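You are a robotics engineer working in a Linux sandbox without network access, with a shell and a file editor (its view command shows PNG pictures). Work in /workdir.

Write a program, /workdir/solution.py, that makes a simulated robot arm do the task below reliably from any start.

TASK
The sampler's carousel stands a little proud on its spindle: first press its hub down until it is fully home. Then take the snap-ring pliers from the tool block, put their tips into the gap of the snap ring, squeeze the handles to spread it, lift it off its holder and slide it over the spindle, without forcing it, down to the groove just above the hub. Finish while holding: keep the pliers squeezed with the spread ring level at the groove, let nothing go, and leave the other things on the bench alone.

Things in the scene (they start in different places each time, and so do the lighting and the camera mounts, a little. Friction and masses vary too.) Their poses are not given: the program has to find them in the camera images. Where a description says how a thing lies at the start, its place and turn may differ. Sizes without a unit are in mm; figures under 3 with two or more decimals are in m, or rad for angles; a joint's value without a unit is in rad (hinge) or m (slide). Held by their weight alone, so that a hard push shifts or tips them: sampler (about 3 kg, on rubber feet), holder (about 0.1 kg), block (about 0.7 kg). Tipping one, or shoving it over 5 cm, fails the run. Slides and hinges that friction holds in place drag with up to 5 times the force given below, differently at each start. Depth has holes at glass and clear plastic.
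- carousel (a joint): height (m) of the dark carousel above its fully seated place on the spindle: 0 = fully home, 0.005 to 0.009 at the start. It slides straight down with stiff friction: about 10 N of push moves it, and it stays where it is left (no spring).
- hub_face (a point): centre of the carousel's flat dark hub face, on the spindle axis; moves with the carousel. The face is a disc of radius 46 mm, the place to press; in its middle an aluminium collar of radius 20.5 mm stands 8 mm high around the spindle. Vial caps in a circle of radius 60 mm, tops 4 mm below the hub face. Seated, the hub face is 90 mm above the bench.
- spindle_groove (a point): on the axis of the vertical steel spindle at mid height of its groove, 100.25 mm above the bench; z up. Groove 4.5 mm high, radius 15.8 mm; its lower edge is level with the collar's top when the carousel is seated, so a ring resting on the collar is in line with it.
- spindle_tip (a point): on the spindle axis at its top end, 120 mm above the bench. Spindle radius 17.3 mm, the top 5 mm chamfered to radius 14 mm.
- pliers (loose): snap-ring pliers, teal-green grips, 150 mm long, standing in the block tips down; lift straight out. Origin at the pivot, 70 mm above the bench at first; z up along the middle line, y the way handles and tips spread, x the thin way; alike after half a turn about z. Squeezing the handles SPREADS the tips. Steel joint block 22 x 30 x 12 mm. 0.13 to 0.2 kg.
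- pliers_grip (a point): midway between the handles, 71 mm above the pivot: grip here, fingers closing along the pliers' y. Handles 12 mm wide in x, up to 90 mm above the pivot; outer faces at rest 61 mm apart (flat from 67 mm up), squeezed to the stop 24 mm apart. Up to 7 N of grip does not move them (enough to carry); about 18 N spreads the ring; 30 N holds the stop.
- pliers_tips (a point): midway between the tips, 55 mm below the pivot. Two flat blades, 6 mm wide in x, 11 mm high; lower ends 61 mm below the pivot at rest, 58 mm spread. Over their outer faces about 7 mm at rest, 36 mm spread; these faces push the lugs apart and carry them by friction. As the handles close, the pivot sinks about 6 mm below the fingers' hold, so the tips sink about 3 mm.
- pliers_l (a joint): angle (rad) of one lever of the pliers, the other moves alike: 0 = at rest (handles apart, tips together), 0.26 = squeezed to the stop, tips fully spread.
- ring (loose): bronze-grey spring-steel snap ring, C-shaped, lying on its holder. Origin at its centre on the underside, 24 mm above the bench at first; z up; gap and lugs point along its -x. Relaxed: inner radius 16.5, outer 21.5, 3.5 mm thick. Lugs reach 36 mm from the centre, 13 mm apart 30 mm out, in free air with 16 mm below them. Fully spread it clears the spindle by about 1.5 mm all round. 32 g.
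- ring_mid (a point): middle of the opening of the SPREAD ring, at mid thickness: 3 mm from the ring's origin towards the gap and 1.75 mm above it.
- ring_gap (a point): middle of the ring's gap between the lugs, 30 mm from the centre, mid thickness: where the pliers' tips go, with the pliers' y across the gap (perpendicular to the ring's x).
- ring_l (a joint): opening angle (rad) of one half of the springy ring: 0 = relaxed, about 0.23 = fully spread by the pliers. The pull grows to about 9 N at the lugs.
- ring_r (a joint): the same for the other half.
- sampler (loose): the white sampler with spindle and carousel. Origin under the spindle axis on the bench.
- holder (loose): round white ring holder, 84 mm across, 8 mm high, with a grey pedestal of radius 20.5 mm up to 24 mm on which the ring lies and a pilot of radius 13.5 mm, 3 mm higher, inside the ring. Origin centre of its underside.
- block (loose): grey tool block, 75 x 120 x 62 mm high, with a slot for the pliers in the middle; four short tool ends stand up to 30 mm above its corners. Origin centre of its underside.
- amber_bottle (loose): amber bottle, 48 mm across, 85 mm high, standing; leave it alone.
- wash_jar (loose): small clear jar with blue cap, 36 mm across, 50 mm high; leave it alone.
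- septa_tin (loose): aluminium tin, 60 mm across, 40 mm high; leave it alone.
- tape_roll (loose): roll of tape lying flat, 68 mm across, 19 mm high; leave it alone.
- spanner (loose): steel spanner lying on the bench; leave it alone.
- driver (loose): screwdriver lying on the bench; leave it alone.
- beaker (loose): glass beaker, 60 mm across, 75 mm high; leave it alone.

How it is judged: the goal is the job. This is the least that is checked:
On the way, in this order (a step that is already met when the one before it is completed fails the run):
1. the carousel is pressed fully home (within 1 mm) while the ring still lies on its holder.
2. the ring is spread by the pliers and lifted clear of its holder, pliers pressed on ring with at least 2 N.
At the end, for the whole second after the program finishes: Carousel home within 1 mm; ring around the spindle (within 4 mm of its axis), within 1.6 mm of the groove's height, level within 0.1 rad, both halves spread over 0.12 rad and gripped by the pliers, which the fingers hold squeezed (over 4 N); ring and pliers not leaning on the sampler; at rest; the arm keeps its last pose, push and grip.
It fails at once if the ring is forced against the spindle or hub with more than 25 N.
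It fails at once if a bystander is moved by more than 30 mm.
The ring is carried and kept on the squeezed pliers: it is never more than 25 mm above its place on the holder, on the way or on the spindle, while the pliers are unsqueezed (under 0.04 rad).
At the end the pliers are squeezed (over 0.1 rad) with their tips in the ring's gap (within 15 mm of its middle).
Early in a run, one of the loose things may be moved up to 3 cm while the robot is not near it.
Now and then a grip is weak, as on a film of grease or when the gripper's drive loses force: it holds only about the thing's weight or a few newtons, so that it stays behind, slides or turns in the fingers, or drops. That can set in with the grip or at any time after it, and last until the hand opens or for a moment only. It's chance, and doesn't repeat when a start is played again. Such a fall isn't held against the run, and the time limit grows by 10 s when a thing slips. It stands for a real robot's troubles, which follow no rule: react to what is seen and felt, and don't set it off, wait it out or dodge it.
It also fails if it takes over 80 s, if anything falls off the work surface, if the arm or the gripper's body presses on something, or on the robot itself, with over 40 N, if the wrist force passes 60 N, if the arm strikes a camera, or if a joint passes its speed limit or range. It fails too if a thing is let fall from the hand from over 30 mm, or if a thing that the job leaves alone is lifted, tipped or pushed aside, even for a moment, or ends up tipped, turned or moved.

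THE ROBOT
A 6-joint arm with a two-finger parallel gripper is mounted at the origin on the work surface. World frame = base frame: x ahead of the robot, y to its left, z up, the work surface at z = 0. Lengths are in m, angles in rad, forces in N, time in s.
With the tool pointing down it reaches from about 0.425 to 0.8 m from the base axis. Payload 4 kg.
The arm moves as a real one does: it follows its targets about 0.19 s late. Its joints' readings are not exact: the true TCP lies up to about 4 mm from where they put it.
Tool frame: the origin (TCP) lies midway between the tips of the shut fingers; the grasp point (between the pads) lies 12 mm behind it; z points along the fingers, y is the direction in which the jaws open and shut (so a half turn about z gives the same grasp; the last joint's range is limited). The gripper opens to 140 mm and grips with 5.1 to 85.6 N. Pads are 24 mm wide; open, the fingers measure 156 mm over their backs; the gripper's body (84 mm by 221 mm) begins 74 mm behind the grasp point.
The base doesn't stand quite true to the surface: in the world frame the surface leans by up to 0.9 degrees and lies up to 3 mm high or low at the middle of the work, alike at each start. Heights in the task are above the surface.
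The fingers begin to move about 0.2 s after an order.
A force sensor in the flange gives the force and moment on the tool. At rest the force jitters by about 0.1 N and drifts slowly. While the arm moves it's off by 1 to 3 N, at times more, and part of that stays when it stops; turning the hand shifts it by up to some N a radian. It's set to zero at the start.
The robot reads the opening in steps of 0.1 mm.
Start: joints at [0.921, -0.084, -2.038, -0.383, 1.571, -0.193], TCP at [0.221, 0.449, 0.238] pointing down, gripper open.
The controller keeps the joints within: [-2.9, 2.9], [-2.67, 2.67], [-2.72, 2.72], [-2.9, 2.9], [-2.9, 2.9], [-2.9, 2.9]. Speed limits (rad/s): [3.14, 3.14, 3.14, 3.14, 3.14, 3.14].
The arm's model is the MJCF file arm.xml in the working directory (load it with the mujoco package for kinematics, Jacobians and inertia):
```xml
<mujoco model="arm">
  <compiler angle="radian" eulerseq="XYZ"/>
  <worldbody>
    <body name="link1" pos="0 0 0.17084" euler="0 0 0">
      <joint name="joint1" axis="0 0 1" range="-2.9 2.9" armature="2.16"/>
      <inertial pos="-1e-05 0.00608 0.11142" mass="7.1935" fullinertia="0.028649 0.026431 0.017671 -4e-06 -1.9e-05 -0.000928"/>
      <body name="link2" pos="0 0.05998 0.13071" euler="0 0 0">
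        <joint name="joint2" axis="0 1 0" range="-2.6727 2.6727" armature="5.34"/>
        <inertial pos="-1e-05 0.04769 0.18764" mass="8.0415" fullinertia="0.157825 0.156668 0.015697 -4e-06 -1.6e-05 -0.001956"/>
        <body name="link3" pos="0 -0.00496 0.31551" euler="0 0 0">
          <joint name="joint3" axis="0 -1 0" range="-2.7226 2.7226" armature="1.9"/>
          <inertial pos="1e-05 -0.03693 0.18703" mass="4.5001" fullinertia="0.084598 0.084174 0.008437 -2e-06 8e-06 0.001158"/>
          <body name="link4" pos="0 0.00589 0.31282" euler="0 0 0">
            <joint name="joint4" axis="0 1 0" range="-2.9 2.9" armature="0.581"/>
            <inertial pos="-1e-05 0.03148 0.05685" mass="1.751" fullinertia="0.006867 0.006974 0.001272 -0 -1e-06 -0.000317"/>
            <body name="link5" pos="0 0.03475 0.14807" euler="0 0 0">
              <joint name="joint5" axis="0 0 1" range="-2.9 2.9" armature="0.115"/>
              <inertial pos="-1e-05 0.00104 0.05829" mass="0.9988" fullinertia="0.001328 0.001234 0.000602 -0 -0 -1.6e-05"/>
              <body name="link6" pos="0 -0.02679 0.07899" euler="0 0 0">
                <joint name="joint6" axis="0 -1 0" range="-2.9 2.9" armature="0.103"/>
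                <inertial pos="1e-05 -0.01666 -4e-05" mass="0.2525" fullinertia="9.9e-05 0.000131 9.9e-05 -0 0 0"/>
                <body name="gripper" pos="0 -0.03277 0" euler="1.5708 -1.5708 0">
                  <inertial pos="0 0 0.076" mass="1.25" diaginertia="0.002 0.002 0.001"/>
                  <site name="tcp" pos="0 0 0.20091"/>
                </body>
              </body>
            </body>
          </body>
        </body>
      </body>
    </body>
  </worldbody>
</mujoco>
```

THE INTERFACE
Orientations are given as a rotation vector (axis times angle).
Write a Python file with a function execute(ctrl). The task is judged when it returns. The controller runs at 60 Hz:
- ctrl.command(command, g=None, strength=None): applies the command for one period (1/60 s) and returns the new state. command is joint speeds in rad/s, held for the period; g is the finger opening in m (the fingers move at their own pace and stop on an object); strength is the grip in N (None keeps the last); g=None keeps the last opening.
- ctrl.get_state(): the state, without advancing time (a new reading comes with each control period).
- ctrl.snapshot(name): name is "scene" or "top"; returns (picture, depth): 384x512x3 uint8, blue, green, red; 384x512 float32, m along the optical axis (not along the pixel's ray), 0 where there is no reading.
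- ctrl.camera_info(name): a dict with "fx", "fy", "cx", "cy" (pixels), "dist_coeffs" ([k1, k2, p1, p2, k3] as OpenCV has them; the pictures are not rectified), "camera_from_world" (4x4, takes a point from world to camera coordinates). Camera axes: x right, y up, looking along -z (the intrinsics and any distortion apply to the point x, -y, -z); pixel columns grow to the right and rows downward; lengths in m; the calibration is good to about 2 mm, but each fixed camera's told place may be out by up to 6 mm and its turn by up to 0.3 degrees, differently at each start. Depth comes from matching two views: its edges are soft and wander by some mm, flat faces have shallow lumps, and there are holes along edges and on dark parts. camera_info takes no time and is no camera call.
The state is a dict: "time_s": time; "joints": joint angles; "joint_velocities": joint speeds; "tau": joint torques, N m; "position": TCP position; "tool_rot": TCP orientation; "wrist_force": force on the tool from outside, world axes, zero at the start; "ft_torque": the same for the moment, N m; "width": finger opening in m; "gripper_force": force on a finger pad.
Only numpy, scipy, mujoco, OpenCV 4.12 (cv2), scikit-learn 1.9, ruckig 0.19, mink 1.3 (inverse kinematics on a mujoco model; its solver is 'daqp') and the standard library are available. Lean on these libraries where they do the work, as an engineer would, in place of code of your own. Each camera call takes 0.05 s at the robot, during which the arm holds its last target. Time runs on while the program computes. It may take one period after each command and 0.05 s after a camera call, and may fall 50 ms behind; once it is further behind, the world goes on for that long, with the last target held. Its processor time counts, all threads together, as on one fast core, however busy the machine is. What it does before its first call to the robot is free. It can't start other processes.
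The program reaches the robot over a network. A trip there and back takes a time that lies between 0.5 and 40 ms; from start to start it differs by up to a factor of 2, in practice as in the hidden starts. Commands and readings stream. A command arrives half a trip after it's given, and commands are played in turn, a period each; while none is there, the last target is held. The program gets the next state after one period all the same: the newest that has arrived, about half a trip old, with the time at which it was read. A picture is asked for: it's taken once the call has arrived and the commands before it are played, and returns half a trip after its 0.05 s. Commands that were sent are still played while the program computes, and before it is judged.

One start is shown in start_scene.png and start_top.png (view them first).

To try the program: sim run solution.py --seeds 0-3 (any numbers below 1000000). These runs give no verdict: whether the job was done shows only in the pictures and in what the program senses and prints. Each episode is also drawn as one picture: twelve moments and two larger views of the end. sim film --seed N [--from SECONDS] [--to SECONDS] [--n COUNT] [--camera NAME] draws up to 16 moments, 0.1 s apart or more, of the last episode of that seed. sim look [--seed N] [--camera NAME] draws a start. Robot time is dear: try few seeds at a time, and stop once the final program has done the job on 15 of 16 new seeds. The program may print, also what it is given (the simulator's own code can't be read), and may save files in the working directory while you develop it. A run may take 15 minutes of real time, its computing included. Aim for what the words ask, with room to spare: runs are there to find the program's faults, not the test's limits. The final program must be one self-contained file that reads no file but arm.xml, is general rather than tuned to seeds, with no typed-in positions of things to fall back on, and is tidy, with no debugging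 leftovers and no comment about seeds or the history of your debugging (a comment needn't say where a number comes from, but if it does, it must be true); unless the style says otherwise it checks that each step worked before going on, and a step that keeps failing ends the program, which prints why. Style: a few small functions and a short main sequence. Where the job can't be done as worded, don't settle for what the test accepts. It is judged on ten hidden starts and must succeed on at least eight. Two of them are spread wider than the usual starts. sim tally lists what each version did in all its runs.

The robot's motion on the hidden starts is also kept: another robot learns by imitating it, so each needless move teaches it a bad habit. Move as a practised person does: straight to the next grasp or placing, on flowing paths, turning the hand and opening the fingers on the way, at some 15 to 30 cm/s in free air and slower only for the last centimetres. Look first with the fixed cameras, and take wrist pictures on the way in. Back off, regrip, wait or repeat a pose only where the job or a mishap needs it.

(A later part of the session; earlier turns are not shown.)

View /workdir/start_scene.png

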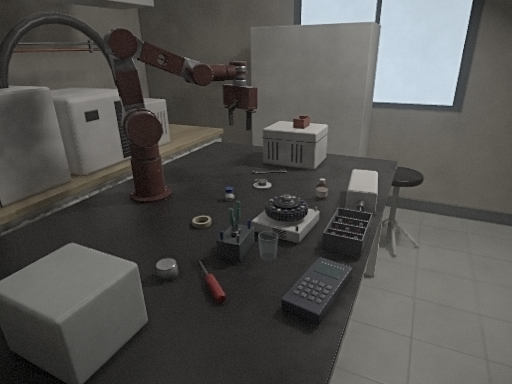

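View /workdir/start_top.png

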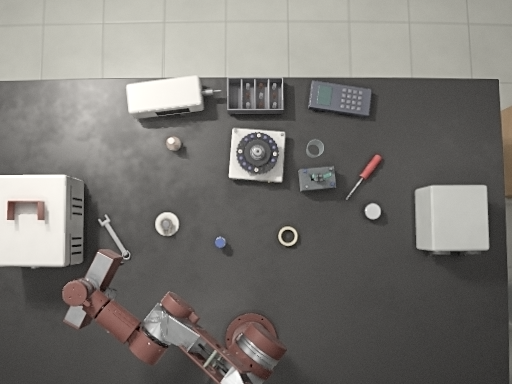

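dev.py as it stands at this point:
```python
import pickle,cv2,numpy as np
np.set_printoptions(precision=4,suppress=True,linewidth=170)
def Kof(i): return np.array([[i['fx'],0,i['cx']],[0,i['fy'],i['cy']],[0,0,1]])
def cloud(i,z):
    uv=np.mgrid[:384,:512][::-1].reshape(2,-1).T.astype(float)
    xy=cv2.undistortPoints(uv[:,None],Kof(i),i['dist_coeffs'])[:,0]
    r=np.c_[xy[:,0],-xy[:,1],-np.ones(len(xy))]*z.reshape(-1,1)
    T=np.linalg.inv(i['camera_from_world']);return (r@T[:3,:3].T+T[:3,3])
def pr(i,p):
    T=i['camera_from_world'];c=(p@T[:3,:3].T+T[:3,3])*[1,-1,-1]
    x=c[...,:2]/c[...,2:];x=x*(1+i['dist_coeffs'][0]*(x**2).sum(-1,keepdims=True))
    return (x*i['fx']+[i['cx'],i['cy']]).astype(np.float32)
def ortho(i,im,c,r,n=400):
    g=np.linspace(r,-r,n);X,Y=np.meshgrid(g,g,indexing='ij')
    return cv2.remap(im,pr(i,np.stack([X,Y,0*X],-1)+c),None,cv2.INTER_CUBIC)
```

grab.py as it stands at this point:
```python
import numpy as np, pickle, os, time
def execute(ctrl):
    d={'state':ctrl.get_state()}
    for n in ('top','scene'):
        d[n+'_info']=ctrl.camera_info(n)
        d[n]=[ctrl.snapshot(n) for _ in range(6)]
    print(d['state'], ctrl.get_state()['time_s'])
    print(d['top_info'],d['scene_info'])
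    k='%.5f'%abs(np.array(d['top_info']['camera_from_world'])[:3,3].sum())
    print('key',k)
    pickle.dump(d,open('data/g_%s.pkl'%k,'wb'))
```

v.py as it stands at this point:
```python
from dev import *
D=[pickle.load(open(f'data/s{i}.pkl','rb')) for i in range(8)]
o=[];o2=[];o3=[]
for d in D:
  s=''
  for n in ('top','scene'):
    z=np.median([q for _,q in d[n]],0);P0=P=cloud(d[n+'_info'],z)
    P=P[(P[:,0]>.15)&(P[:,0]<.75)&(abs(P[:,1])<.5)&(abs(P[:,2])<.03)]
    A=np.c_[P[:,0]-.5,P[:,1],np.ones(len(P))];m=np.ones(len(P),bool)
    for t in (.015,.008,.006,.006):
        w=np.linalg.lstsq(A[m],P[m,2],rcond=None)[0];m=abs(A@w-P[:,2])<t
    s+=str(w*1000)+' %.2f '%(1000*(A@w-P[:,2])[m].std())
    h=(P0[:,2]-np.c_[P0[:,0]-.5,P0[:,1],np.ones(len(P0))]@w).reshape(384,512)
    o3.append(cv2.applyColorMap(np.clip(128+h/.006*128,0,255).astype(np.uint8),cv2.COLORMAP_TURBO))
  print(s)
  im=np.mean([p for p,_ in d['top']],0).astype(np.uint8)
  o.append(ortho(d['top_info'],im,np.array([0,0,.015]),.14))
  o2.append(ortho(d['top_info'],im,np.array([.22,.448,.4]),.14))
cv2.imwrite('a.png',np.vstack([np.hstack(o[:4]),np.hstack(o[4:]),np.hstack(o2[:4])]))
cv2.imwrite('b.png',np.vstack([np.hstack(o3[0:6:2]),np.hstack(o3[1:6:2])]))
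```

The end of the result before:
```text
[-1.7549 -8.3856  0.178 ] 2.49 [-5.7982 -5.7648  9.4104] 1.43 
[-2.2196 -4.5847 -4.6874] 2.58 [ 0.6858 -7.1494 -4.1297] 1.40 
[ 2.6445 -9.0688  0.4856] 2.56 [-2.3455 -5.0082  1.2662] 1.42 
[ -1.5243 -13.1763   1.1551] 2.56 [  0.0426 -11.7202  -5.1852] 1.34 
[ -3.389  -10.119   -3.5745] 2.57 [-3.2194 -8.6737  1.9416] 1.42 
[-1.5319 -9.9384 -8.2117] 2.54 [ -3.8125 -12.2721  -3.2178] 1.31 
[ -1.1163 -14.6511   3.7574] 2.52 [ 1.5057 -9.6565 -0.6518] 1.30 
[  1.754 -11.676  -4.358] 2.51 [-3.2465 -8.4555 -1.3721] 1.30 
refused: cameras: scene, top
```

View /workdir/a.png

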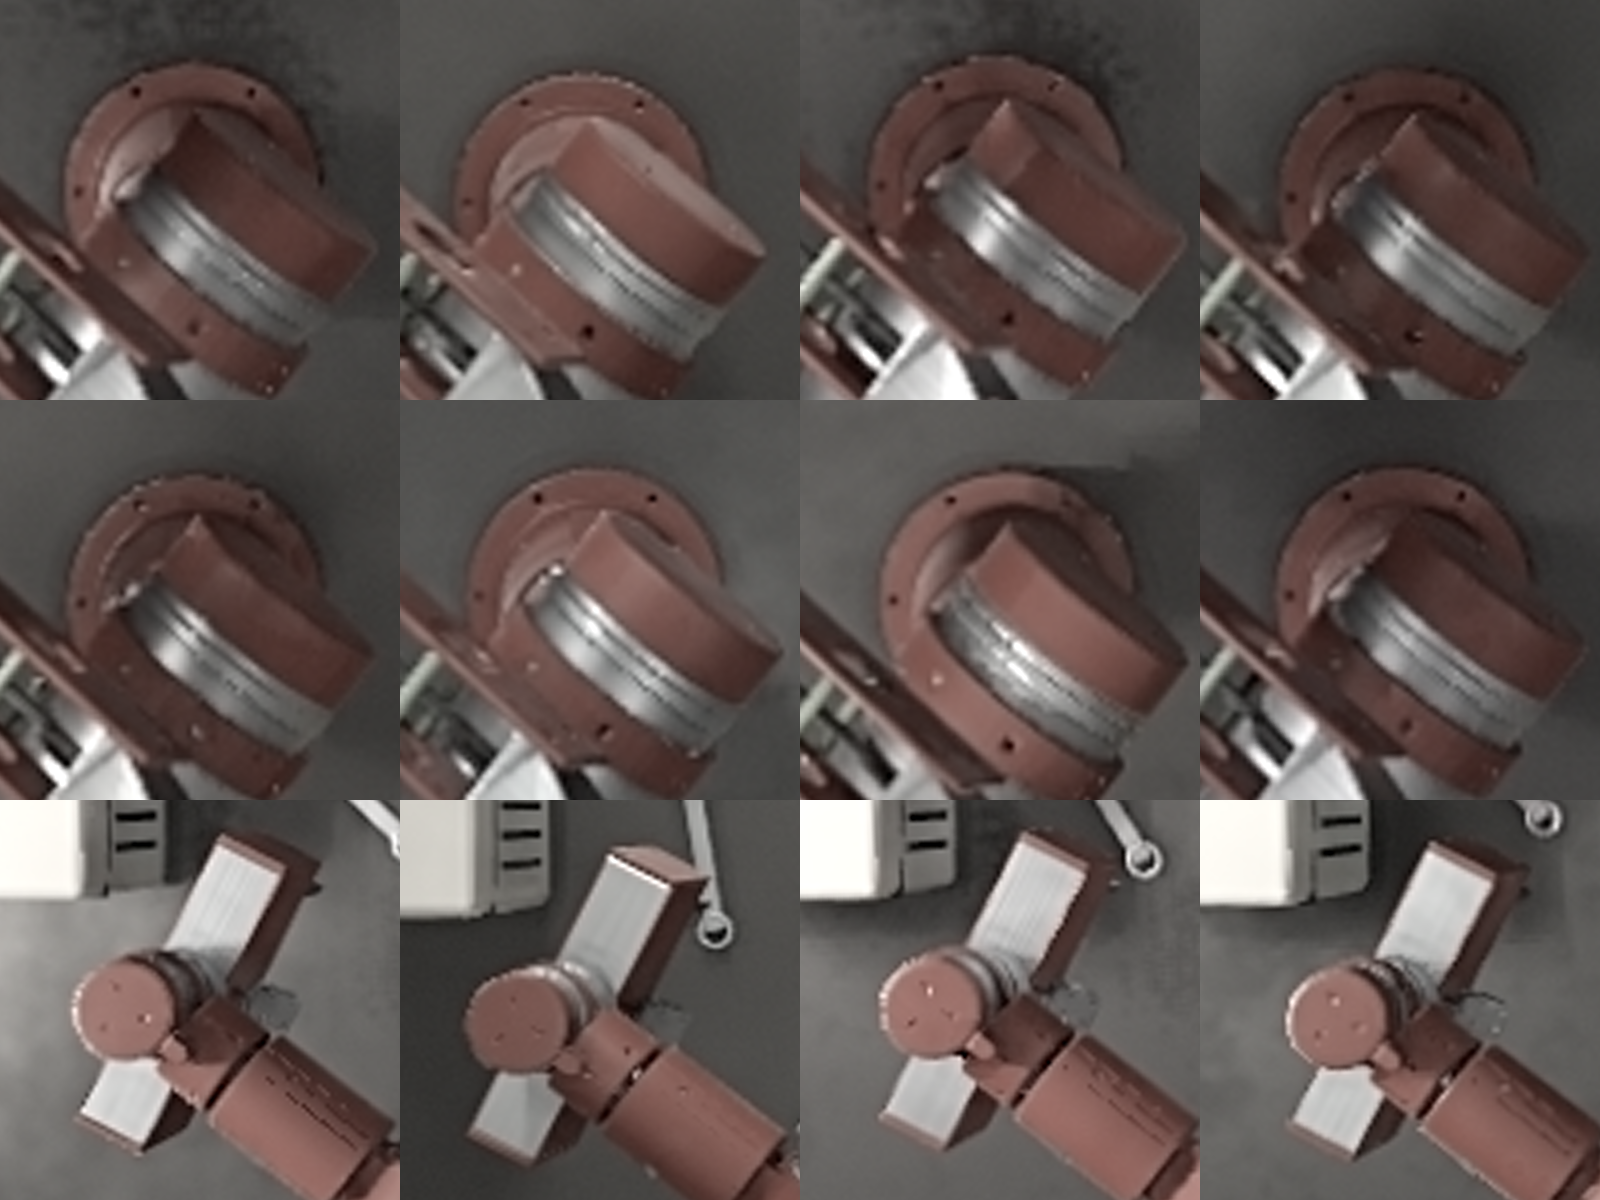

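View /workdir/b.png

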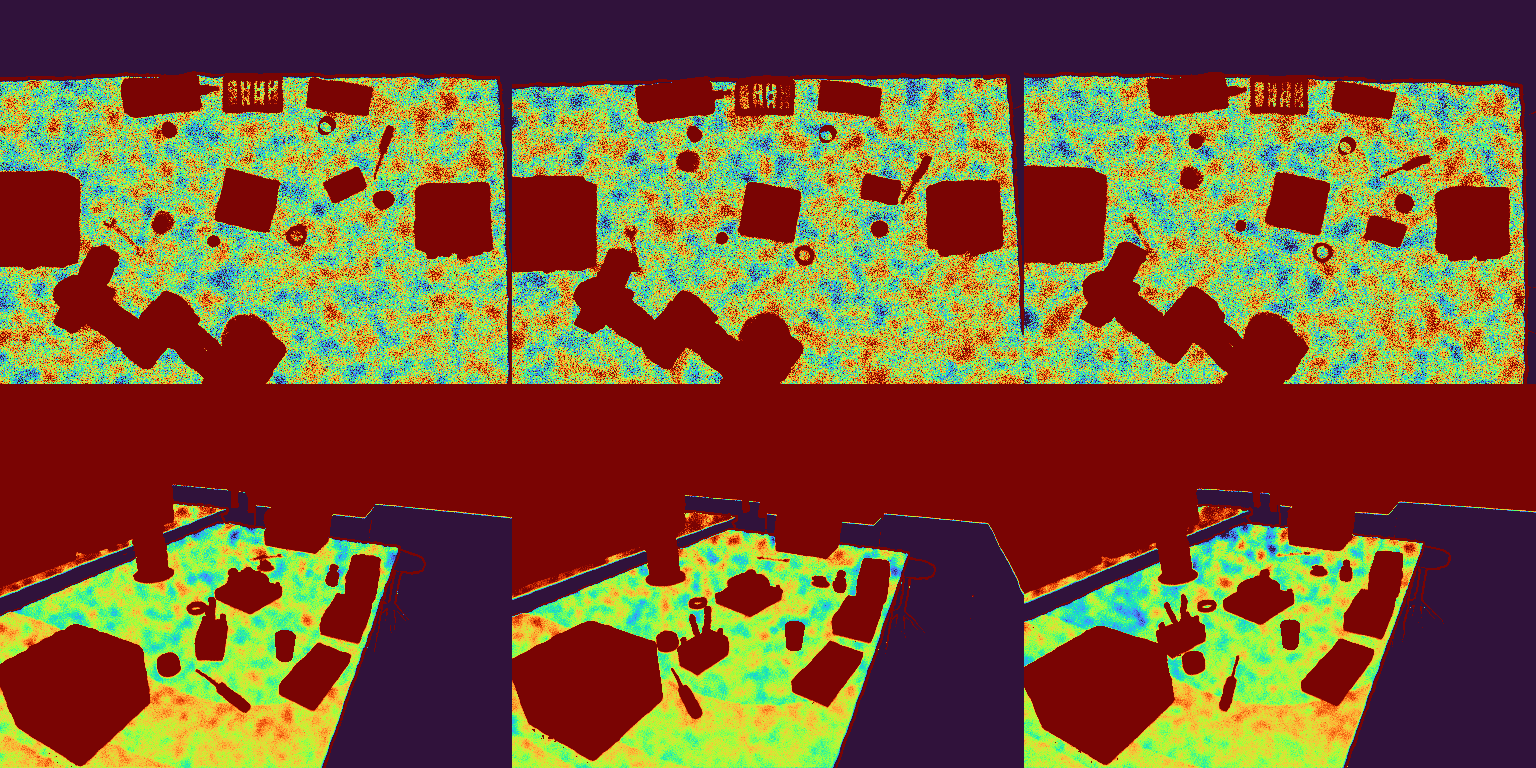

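```bash
cd /workdir; cat > v.py <<'E'
from dev import *
D=[pickle.load(open(f'data/s{i}.pkl','rb')) for i in range(8)]
H=[[0.419,0.304],[0.638,0.271],[0.573,0.291],[0.484,0.214],[0.435,-0.316],[0.492,-0.219],[0.412,-0.384],[0.589,0.34]]
B=[[.539,-.334],[.514,-.403],[.388,-.395],[.425,-.232],[.576,.353],[.389,.319],[.564,.336],[.507,-.36]]
cols=[]
g=lambda a:np.repeat(np.clip(a,0,255).astype(np.uint8)[...,None],3,2)
for d,h,b in zip(D,H,B):
  im=np.mean([p for p,_ in d['top'][:2]],0).astype(np.float32)
  o=ortho(d['top_info'],im,np.r_[h,.026],.05,240)
  o2=ortho(d['top_info'],im,np.r_[b,.1],.07,240)
  o3=ortho(d['top_info'],im,np.r_[0,0,0],.12,240)
  o4=ortho(d['top_info'],im,np.r_[.22,.45,.55],.06,240)
  cols.append(np.vstack([np.clip(o,0,255).astype(np.uint8),g(100+(o[...,2]-o[...,0])/o.mean(2)*900),g(128+(o[...,2]-o[...,1])/o.mean(2)*1500),g((o2[...,1]-o2[...,2])*5),g((o3[...,2]-o3[...,1])*4),g((o4[...,2]-o4[...,1])*4)]))
  P=cloud(d['top_info'],np.median([q for _,q in d['top']],0));m=(np.hypot(P[:,0]-.22,P[:,1]-.448)<.02)&(P[:,2]>.45);print(np.median(P[m,2]))
cv2.imwrite('a.png',np.hstack(cols))
E
python v.py
```

View /workdir/a.png

```text
0.5443285851373508
0.54129743815618
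0.5425748257882863
0.543314304958095
0.5384475190065909
0.537130207994732
0.5460364072770059
0.5380335291299776
```

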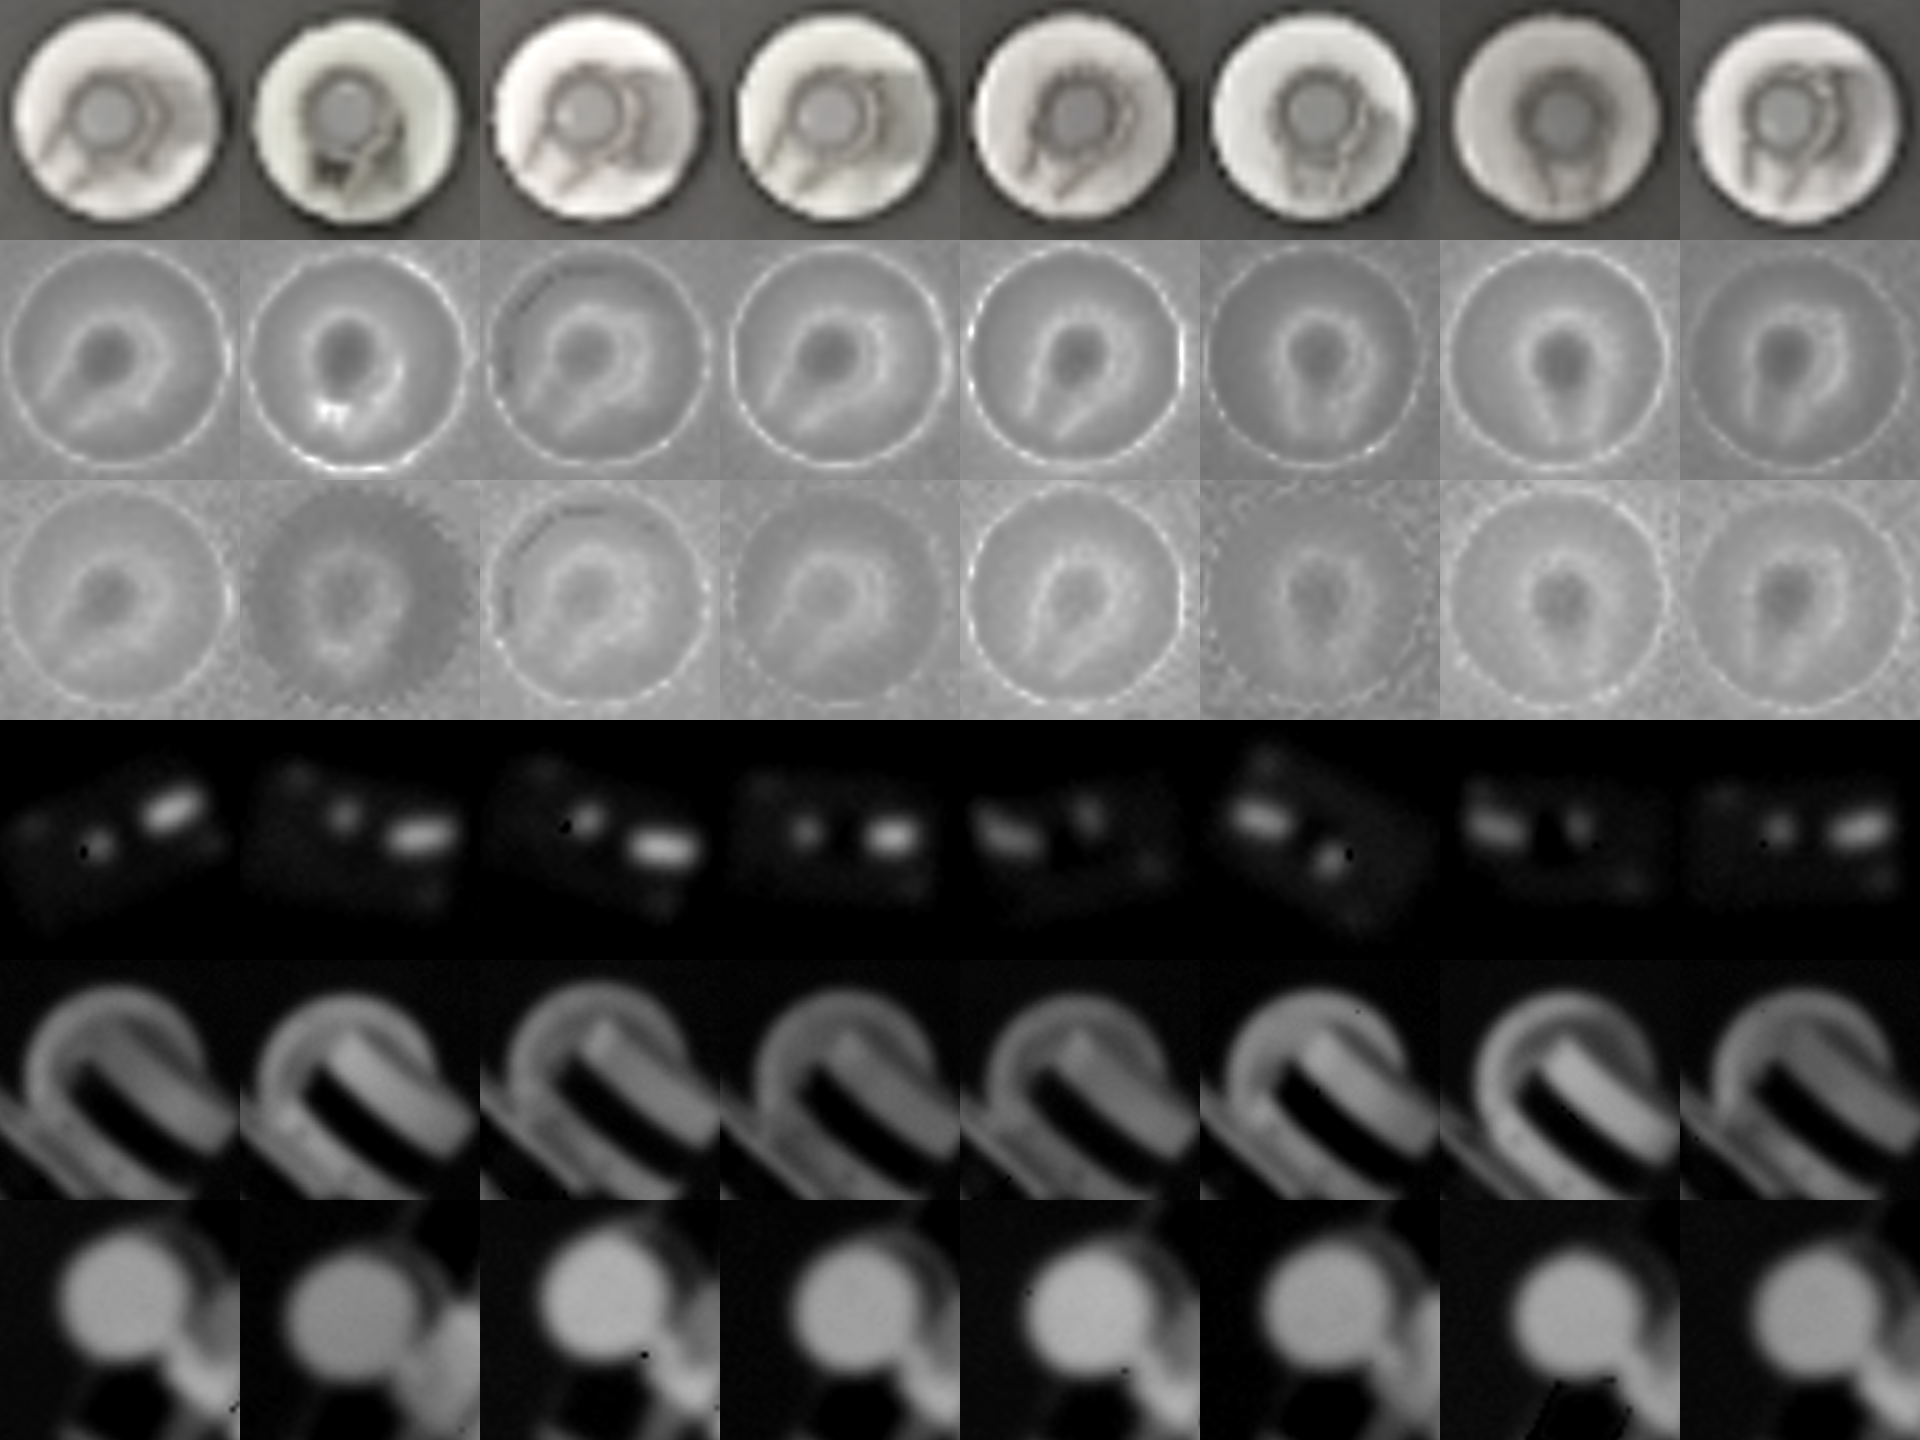

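```bash
cd /workdir; cat > grab.py <<'E'
import numpy as np, pickle
def execute(ctrl):
    d={'state':ctrl.get_state()}
    for n,c in (('top',2),('scene',1)):
        d[n+'_info']=ctrl.camera_info(n)
        d[n]=[ctrl.snapshot(n) for _ in range(c)]
    k='%.5f'%abs(np.array(d['top_info']['camera_from_world'])[:3,3].sum())
    print('key',k)
    pickle.dump(d,open('data/g_%s.pkl'%k,'wb'))
E
i=8; for k in $(sim run grab.py --seeds 8-23 | grep key | awk '{print $2}'); do mv data/g_$k.pkl data/s$i.pkl; i=$((i+1)); done
cat > vis.py <<'E'
import cv2
import numpy as np
from scipy.optimize import least_squares, minimize
from scipy.spatial.transform import Rotation

UP = np.array([0.0, 0.0, 1.0])
BENCH_PLANE = np.array([-0.0014, -0.0094, 0.0])
FLANGE_RADIUS, CAP_RADIUS, CAP_BEHIND_TCP = 0.090, 0.032, 0.305


class Failure(Exception):
    pass


def heading(angle):
    return np.stack([np.cos(angle), np.sin(angle), np.zeros_like(angle)], -1)


def on_bench(xy, height=0.0):
    return np.array([xy[0], xy[1], BENCH_PLANE @ [xy[0], xy[1], 1] + height])


class Camera:
    def __init__(self, ctrl):
        info = ctrl.camera_info("top")
        self.ctrl = ctrl
        self.focal, self.centre = np.array([info["fx"], info["fy"]]), np.array([info["cx"], info["cy"]])
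        self.matrix = np.array([[info["fx"], 0, info["cx"]], [0, info["fy"], info["cy"]], [0, 0, 1]])
        self.distortion = np.asarray(info["dist_coeffs"], float)
        self.told = self.pose = np.linalg.inv(info["camera_from_world"]) @ np.diag([1, -1, -1, 1])
        xy = cv2.undistortPoints(np.mgrid[:512, :384].T.reshape(-1, 1, 2).astype(float), self.matrix, self.distortion)
        self.rays = cv2.convertPointsToHomogeneous(xy).reshape(384, 512, 3)
        self.sightings = []

    def look(self):
        picture, self.depth = self.ctrl.snapshot("top")
        self.blue, self.green, self.red = cv2.split(picture.astype(np.float32))
        self.grey = (self.blue + self.green + self.red) / 3

    def cloud(self):
        return (self.rays * self.depth[..., None]) @ self.pose[:3, :3].T + self.pose[:3, 3]

    def project(self, points):
        local = (points - self.pose[:3, 3]) @ self.pose[:3, :3]
        pixels = cv2.projectPoints(local.reshape(-1, 3), np.zeros(3), np.zeros(3), self.matrix, self.distortion)[0]
        return pixels.reshape(points.shape[:-1] + (2,))

    def sample(self, image, points):
        return cv2.remap(image, self.project(points).astype(np.float32), None, cv2.INTER_CUBIC)

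    def fit_circle(self, image, centre, radius, angles, reach):
        out = heading(angles)
        for span in (reach, 0.006):
            radii = radius + np.linspace(-span, span, 49)
            profile = self.sample(image, centre + out[:, None] * radii[:, None])
            fall = -np.gradient(profile, axis=1)
            weight = np.maximum(fall - 0.6 * fall.max(1, keepdims=True), 1e-9)
            rim = centre + out * (weight @ radii / weight.sum(1))[:, None]
            fit = least_squares(lambda c: np.linalg.norm(rim[:, :2] - c, axis=1) - radius, centre[:2], loss="cauchy", f_scale=0.0007, x_scale=1e-3, gtol=1e-12)
            centre = np.r_[fit.x, centre[2]]
        self.rim=rim
        return centre, np.median(abs(fit.fun))
E
cat > v.py <<'E'
from dev import *
from vis import *
class C:
    def __init__(s,d):s.d=d
    def camera_info(s,n):return s.d[n+'_info']
    def snapshot(s,n):return s.d[n][0]
W=[]
for k in range(24):
  d=pickle.load(open(f'data/s{k}.pkl','rb'));c=Camera(C(d));c.look()
  r=[]
  for n in ('top','scene'):
    P=cloud(d[n+'_info'],d[n][0][1])
    P=P[(P[:,0]>.15)&(P[:,0]<.75)&(abs(P[:,1])<.5)&(abs(P[:,2])<.03)]
    A=np.c_[P[:,0]-.5,P[:,1],np.ones(len(P))];m=np.ones(len(P),bool)
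    for t in (.015,.01,.01,.01):
        w=np.linalg.lstsq(A[m],P[m,2],rcond=None)[0];m=abs(A@w-P[:,2])<t
    r+=list(w)
  def free(): return least_squares(lambda p:np.linalg.norm(c.rim[:,:2]*1e3-p[:2],axis=1)-p[2],np.r_[a[:2]*1e3,50],loss='soft_l1',f_scale=.5).x[2]/1e3
  a,e=c.fit_circle(c.red-c.green,np.zeros(3),.09,np.radians(np.arange(-65,100,5.)),.02);r+=[*a[:2],e,free()]
  p=np.array([.221,.449,.543])
  a,e=c.fit_circle(c.red-c.green,p,.032,np.radians(np.arange(20,200,5.)),.016);r+=[*(a-p)[:2],e,free()]
  W.append(np.array(r)*1e3);print(k,W[-1].round(2))
print(np.mean(W,0).round(2));print(np.std(W,0).round(2))
E
python v.py
```

```text
0 [-1.47 -7.92  0.3  -5.81 -6.01  9.49  3.77  4.44  0.52 91.09  8.37  0.68  0.19 31.08]
1 [-2.33 -4.77 -4.59  0.2  -7.39 -4.02 -5.27 12.03  0.43 90.01 -1.32  7.45  0.28 31.07]
2 [ 2.03 -8.88  0.36 -2.88 -5.21  1.41  7.68  2.02  0.49 91.38  9.06 -0.2   0.35 30.94]
3 [ -2.04 -13.62   1.06   0.78 -11.75  -5.12  -0.46  -5.57   0.33  90.19   3.07  -6.15   0.28  31.24]
4 [ -3.17 -10.26  -3.52  -3.33  -8.85   2.09  -4.55   3.     0.57  90.64   1.27  -2.52   0.43  31.05]
5 [ -1.92 -10.27  -8.19  -4.01 -11.97  -3.01  -0.94   3.08   0.43  90.06   4.25  -1.19   0.52  31.  ]
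6 [ -1.35 -14.88   3.73   1.04  -9.8   -0.39  -2.2   -5.84   0.42  89.8   -0.77  -6.27   0.37  31.04]
7 [  2.13 -11.14  -4.42  -3.47  -8.23  -1.23   0.53  -3.29   0.63  90.44   1.1   -5.91   0.32  31.09]
8 [ -2.69  -9.69   1.44   2.46 -14.46  -8.8   -0.33  -0.43   0.34  90.53   4.27  -3.77   0.42  30.86]
9 [ -2.39 -10.98  -7.02   0.95  -5.65   2.07   6.71   3.66   0.43  89.98  10.82   1.11   0.52  30.9 ]
10 [-2.25 -5.81 -5.78  1.56 -7.59  0.97 -0.69  4.09  0.63 90.4   4.29 -1.11  0.55 31.22]
11 [ -2.79 -11.89  -0.66  -4.71 -11.08  -3.98  -8.95  -1.36   0.52  90.41  -5.35  -3.11   0.33  30.99]
12 [  0.8   -5.96  -1.78   2.55 -12.18 -10.03   2.45   7.14   0.4   90.11   5.85   2.15   0.7   30.54]
13 [  2.55 -10.02   1.03   0.68 -11.6   -5.19   5.64   3.68   0.47  90.65   7.31   1.73   0.52  31.01]
14 [ -1.7  -11.58   3.    -0.31  -5.86   2.29  -3.39   3.48   0.34  89.51  -1.3    2.53   0.34  31.31]
15 [-5.34 -8.12 -0.46 -0.2  -5.77 -1.84 -2.86  4.3   0.37 90.43  1.09  1.79  0.41 30.97]
16 [ -2.71 -14.05  -6.82  -2.56  -6.96  -3.08  -3.58  -5.51   0.38  90.31   0.82  -6.78   0.35  31.18]
17 [ -2.52  -9.    -3.25   1.68 -10.18  -3.58  -8.37   7.64   0.42  90.36  -4.09   3.65   0.4   31.44]
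18 [-2.09 -7.8  -6.34  2.34 -8.14 -2.84  2.1   5.18  0.45 90.01  5.03 -0.3   0.33 31.26]
19 [-1.27 -8.39 -3.78 -5.27 -9.53  0.67  4.89  5.11  0.41 90.32  5.94  0.95  0.6  30.62]
20 [ -2.76 -14.45   7.26   0.98 -10.61  -3.98  -3.55  -8.05   0.38  90.25   0.67  -6.91   0.45  30.77]
21 [ 2.08 -6.19  8.22  0.72 -6.65  4.03  5.7   9.44  0.39 90.29  7.95  6.58  0.45 31.05]
22 [-0.26 -9.45  0.47 -3.77 -8.77 -2.06 -1.77  0.79  0.49 90.91  2.01 -2.56  0.38 31.12]
23 [-0.52 -9.23  2.75 -0.   -9.13 -2.84 -0.56 -1.49  0.43 90.55  4.37 -4.69  0.27 31.76]
[-1.33 -9.76 -1.12 -0.85 -8.89 -1.62 -0.33  1.98  0.44 90.36  3.11 -0.95  0.41 31.06]
[1.93 2.7  4.3  2.6  2.44 4.06 4.42 4.98 0.08 0.39 4.03 3.97 0.11 0.25]
```

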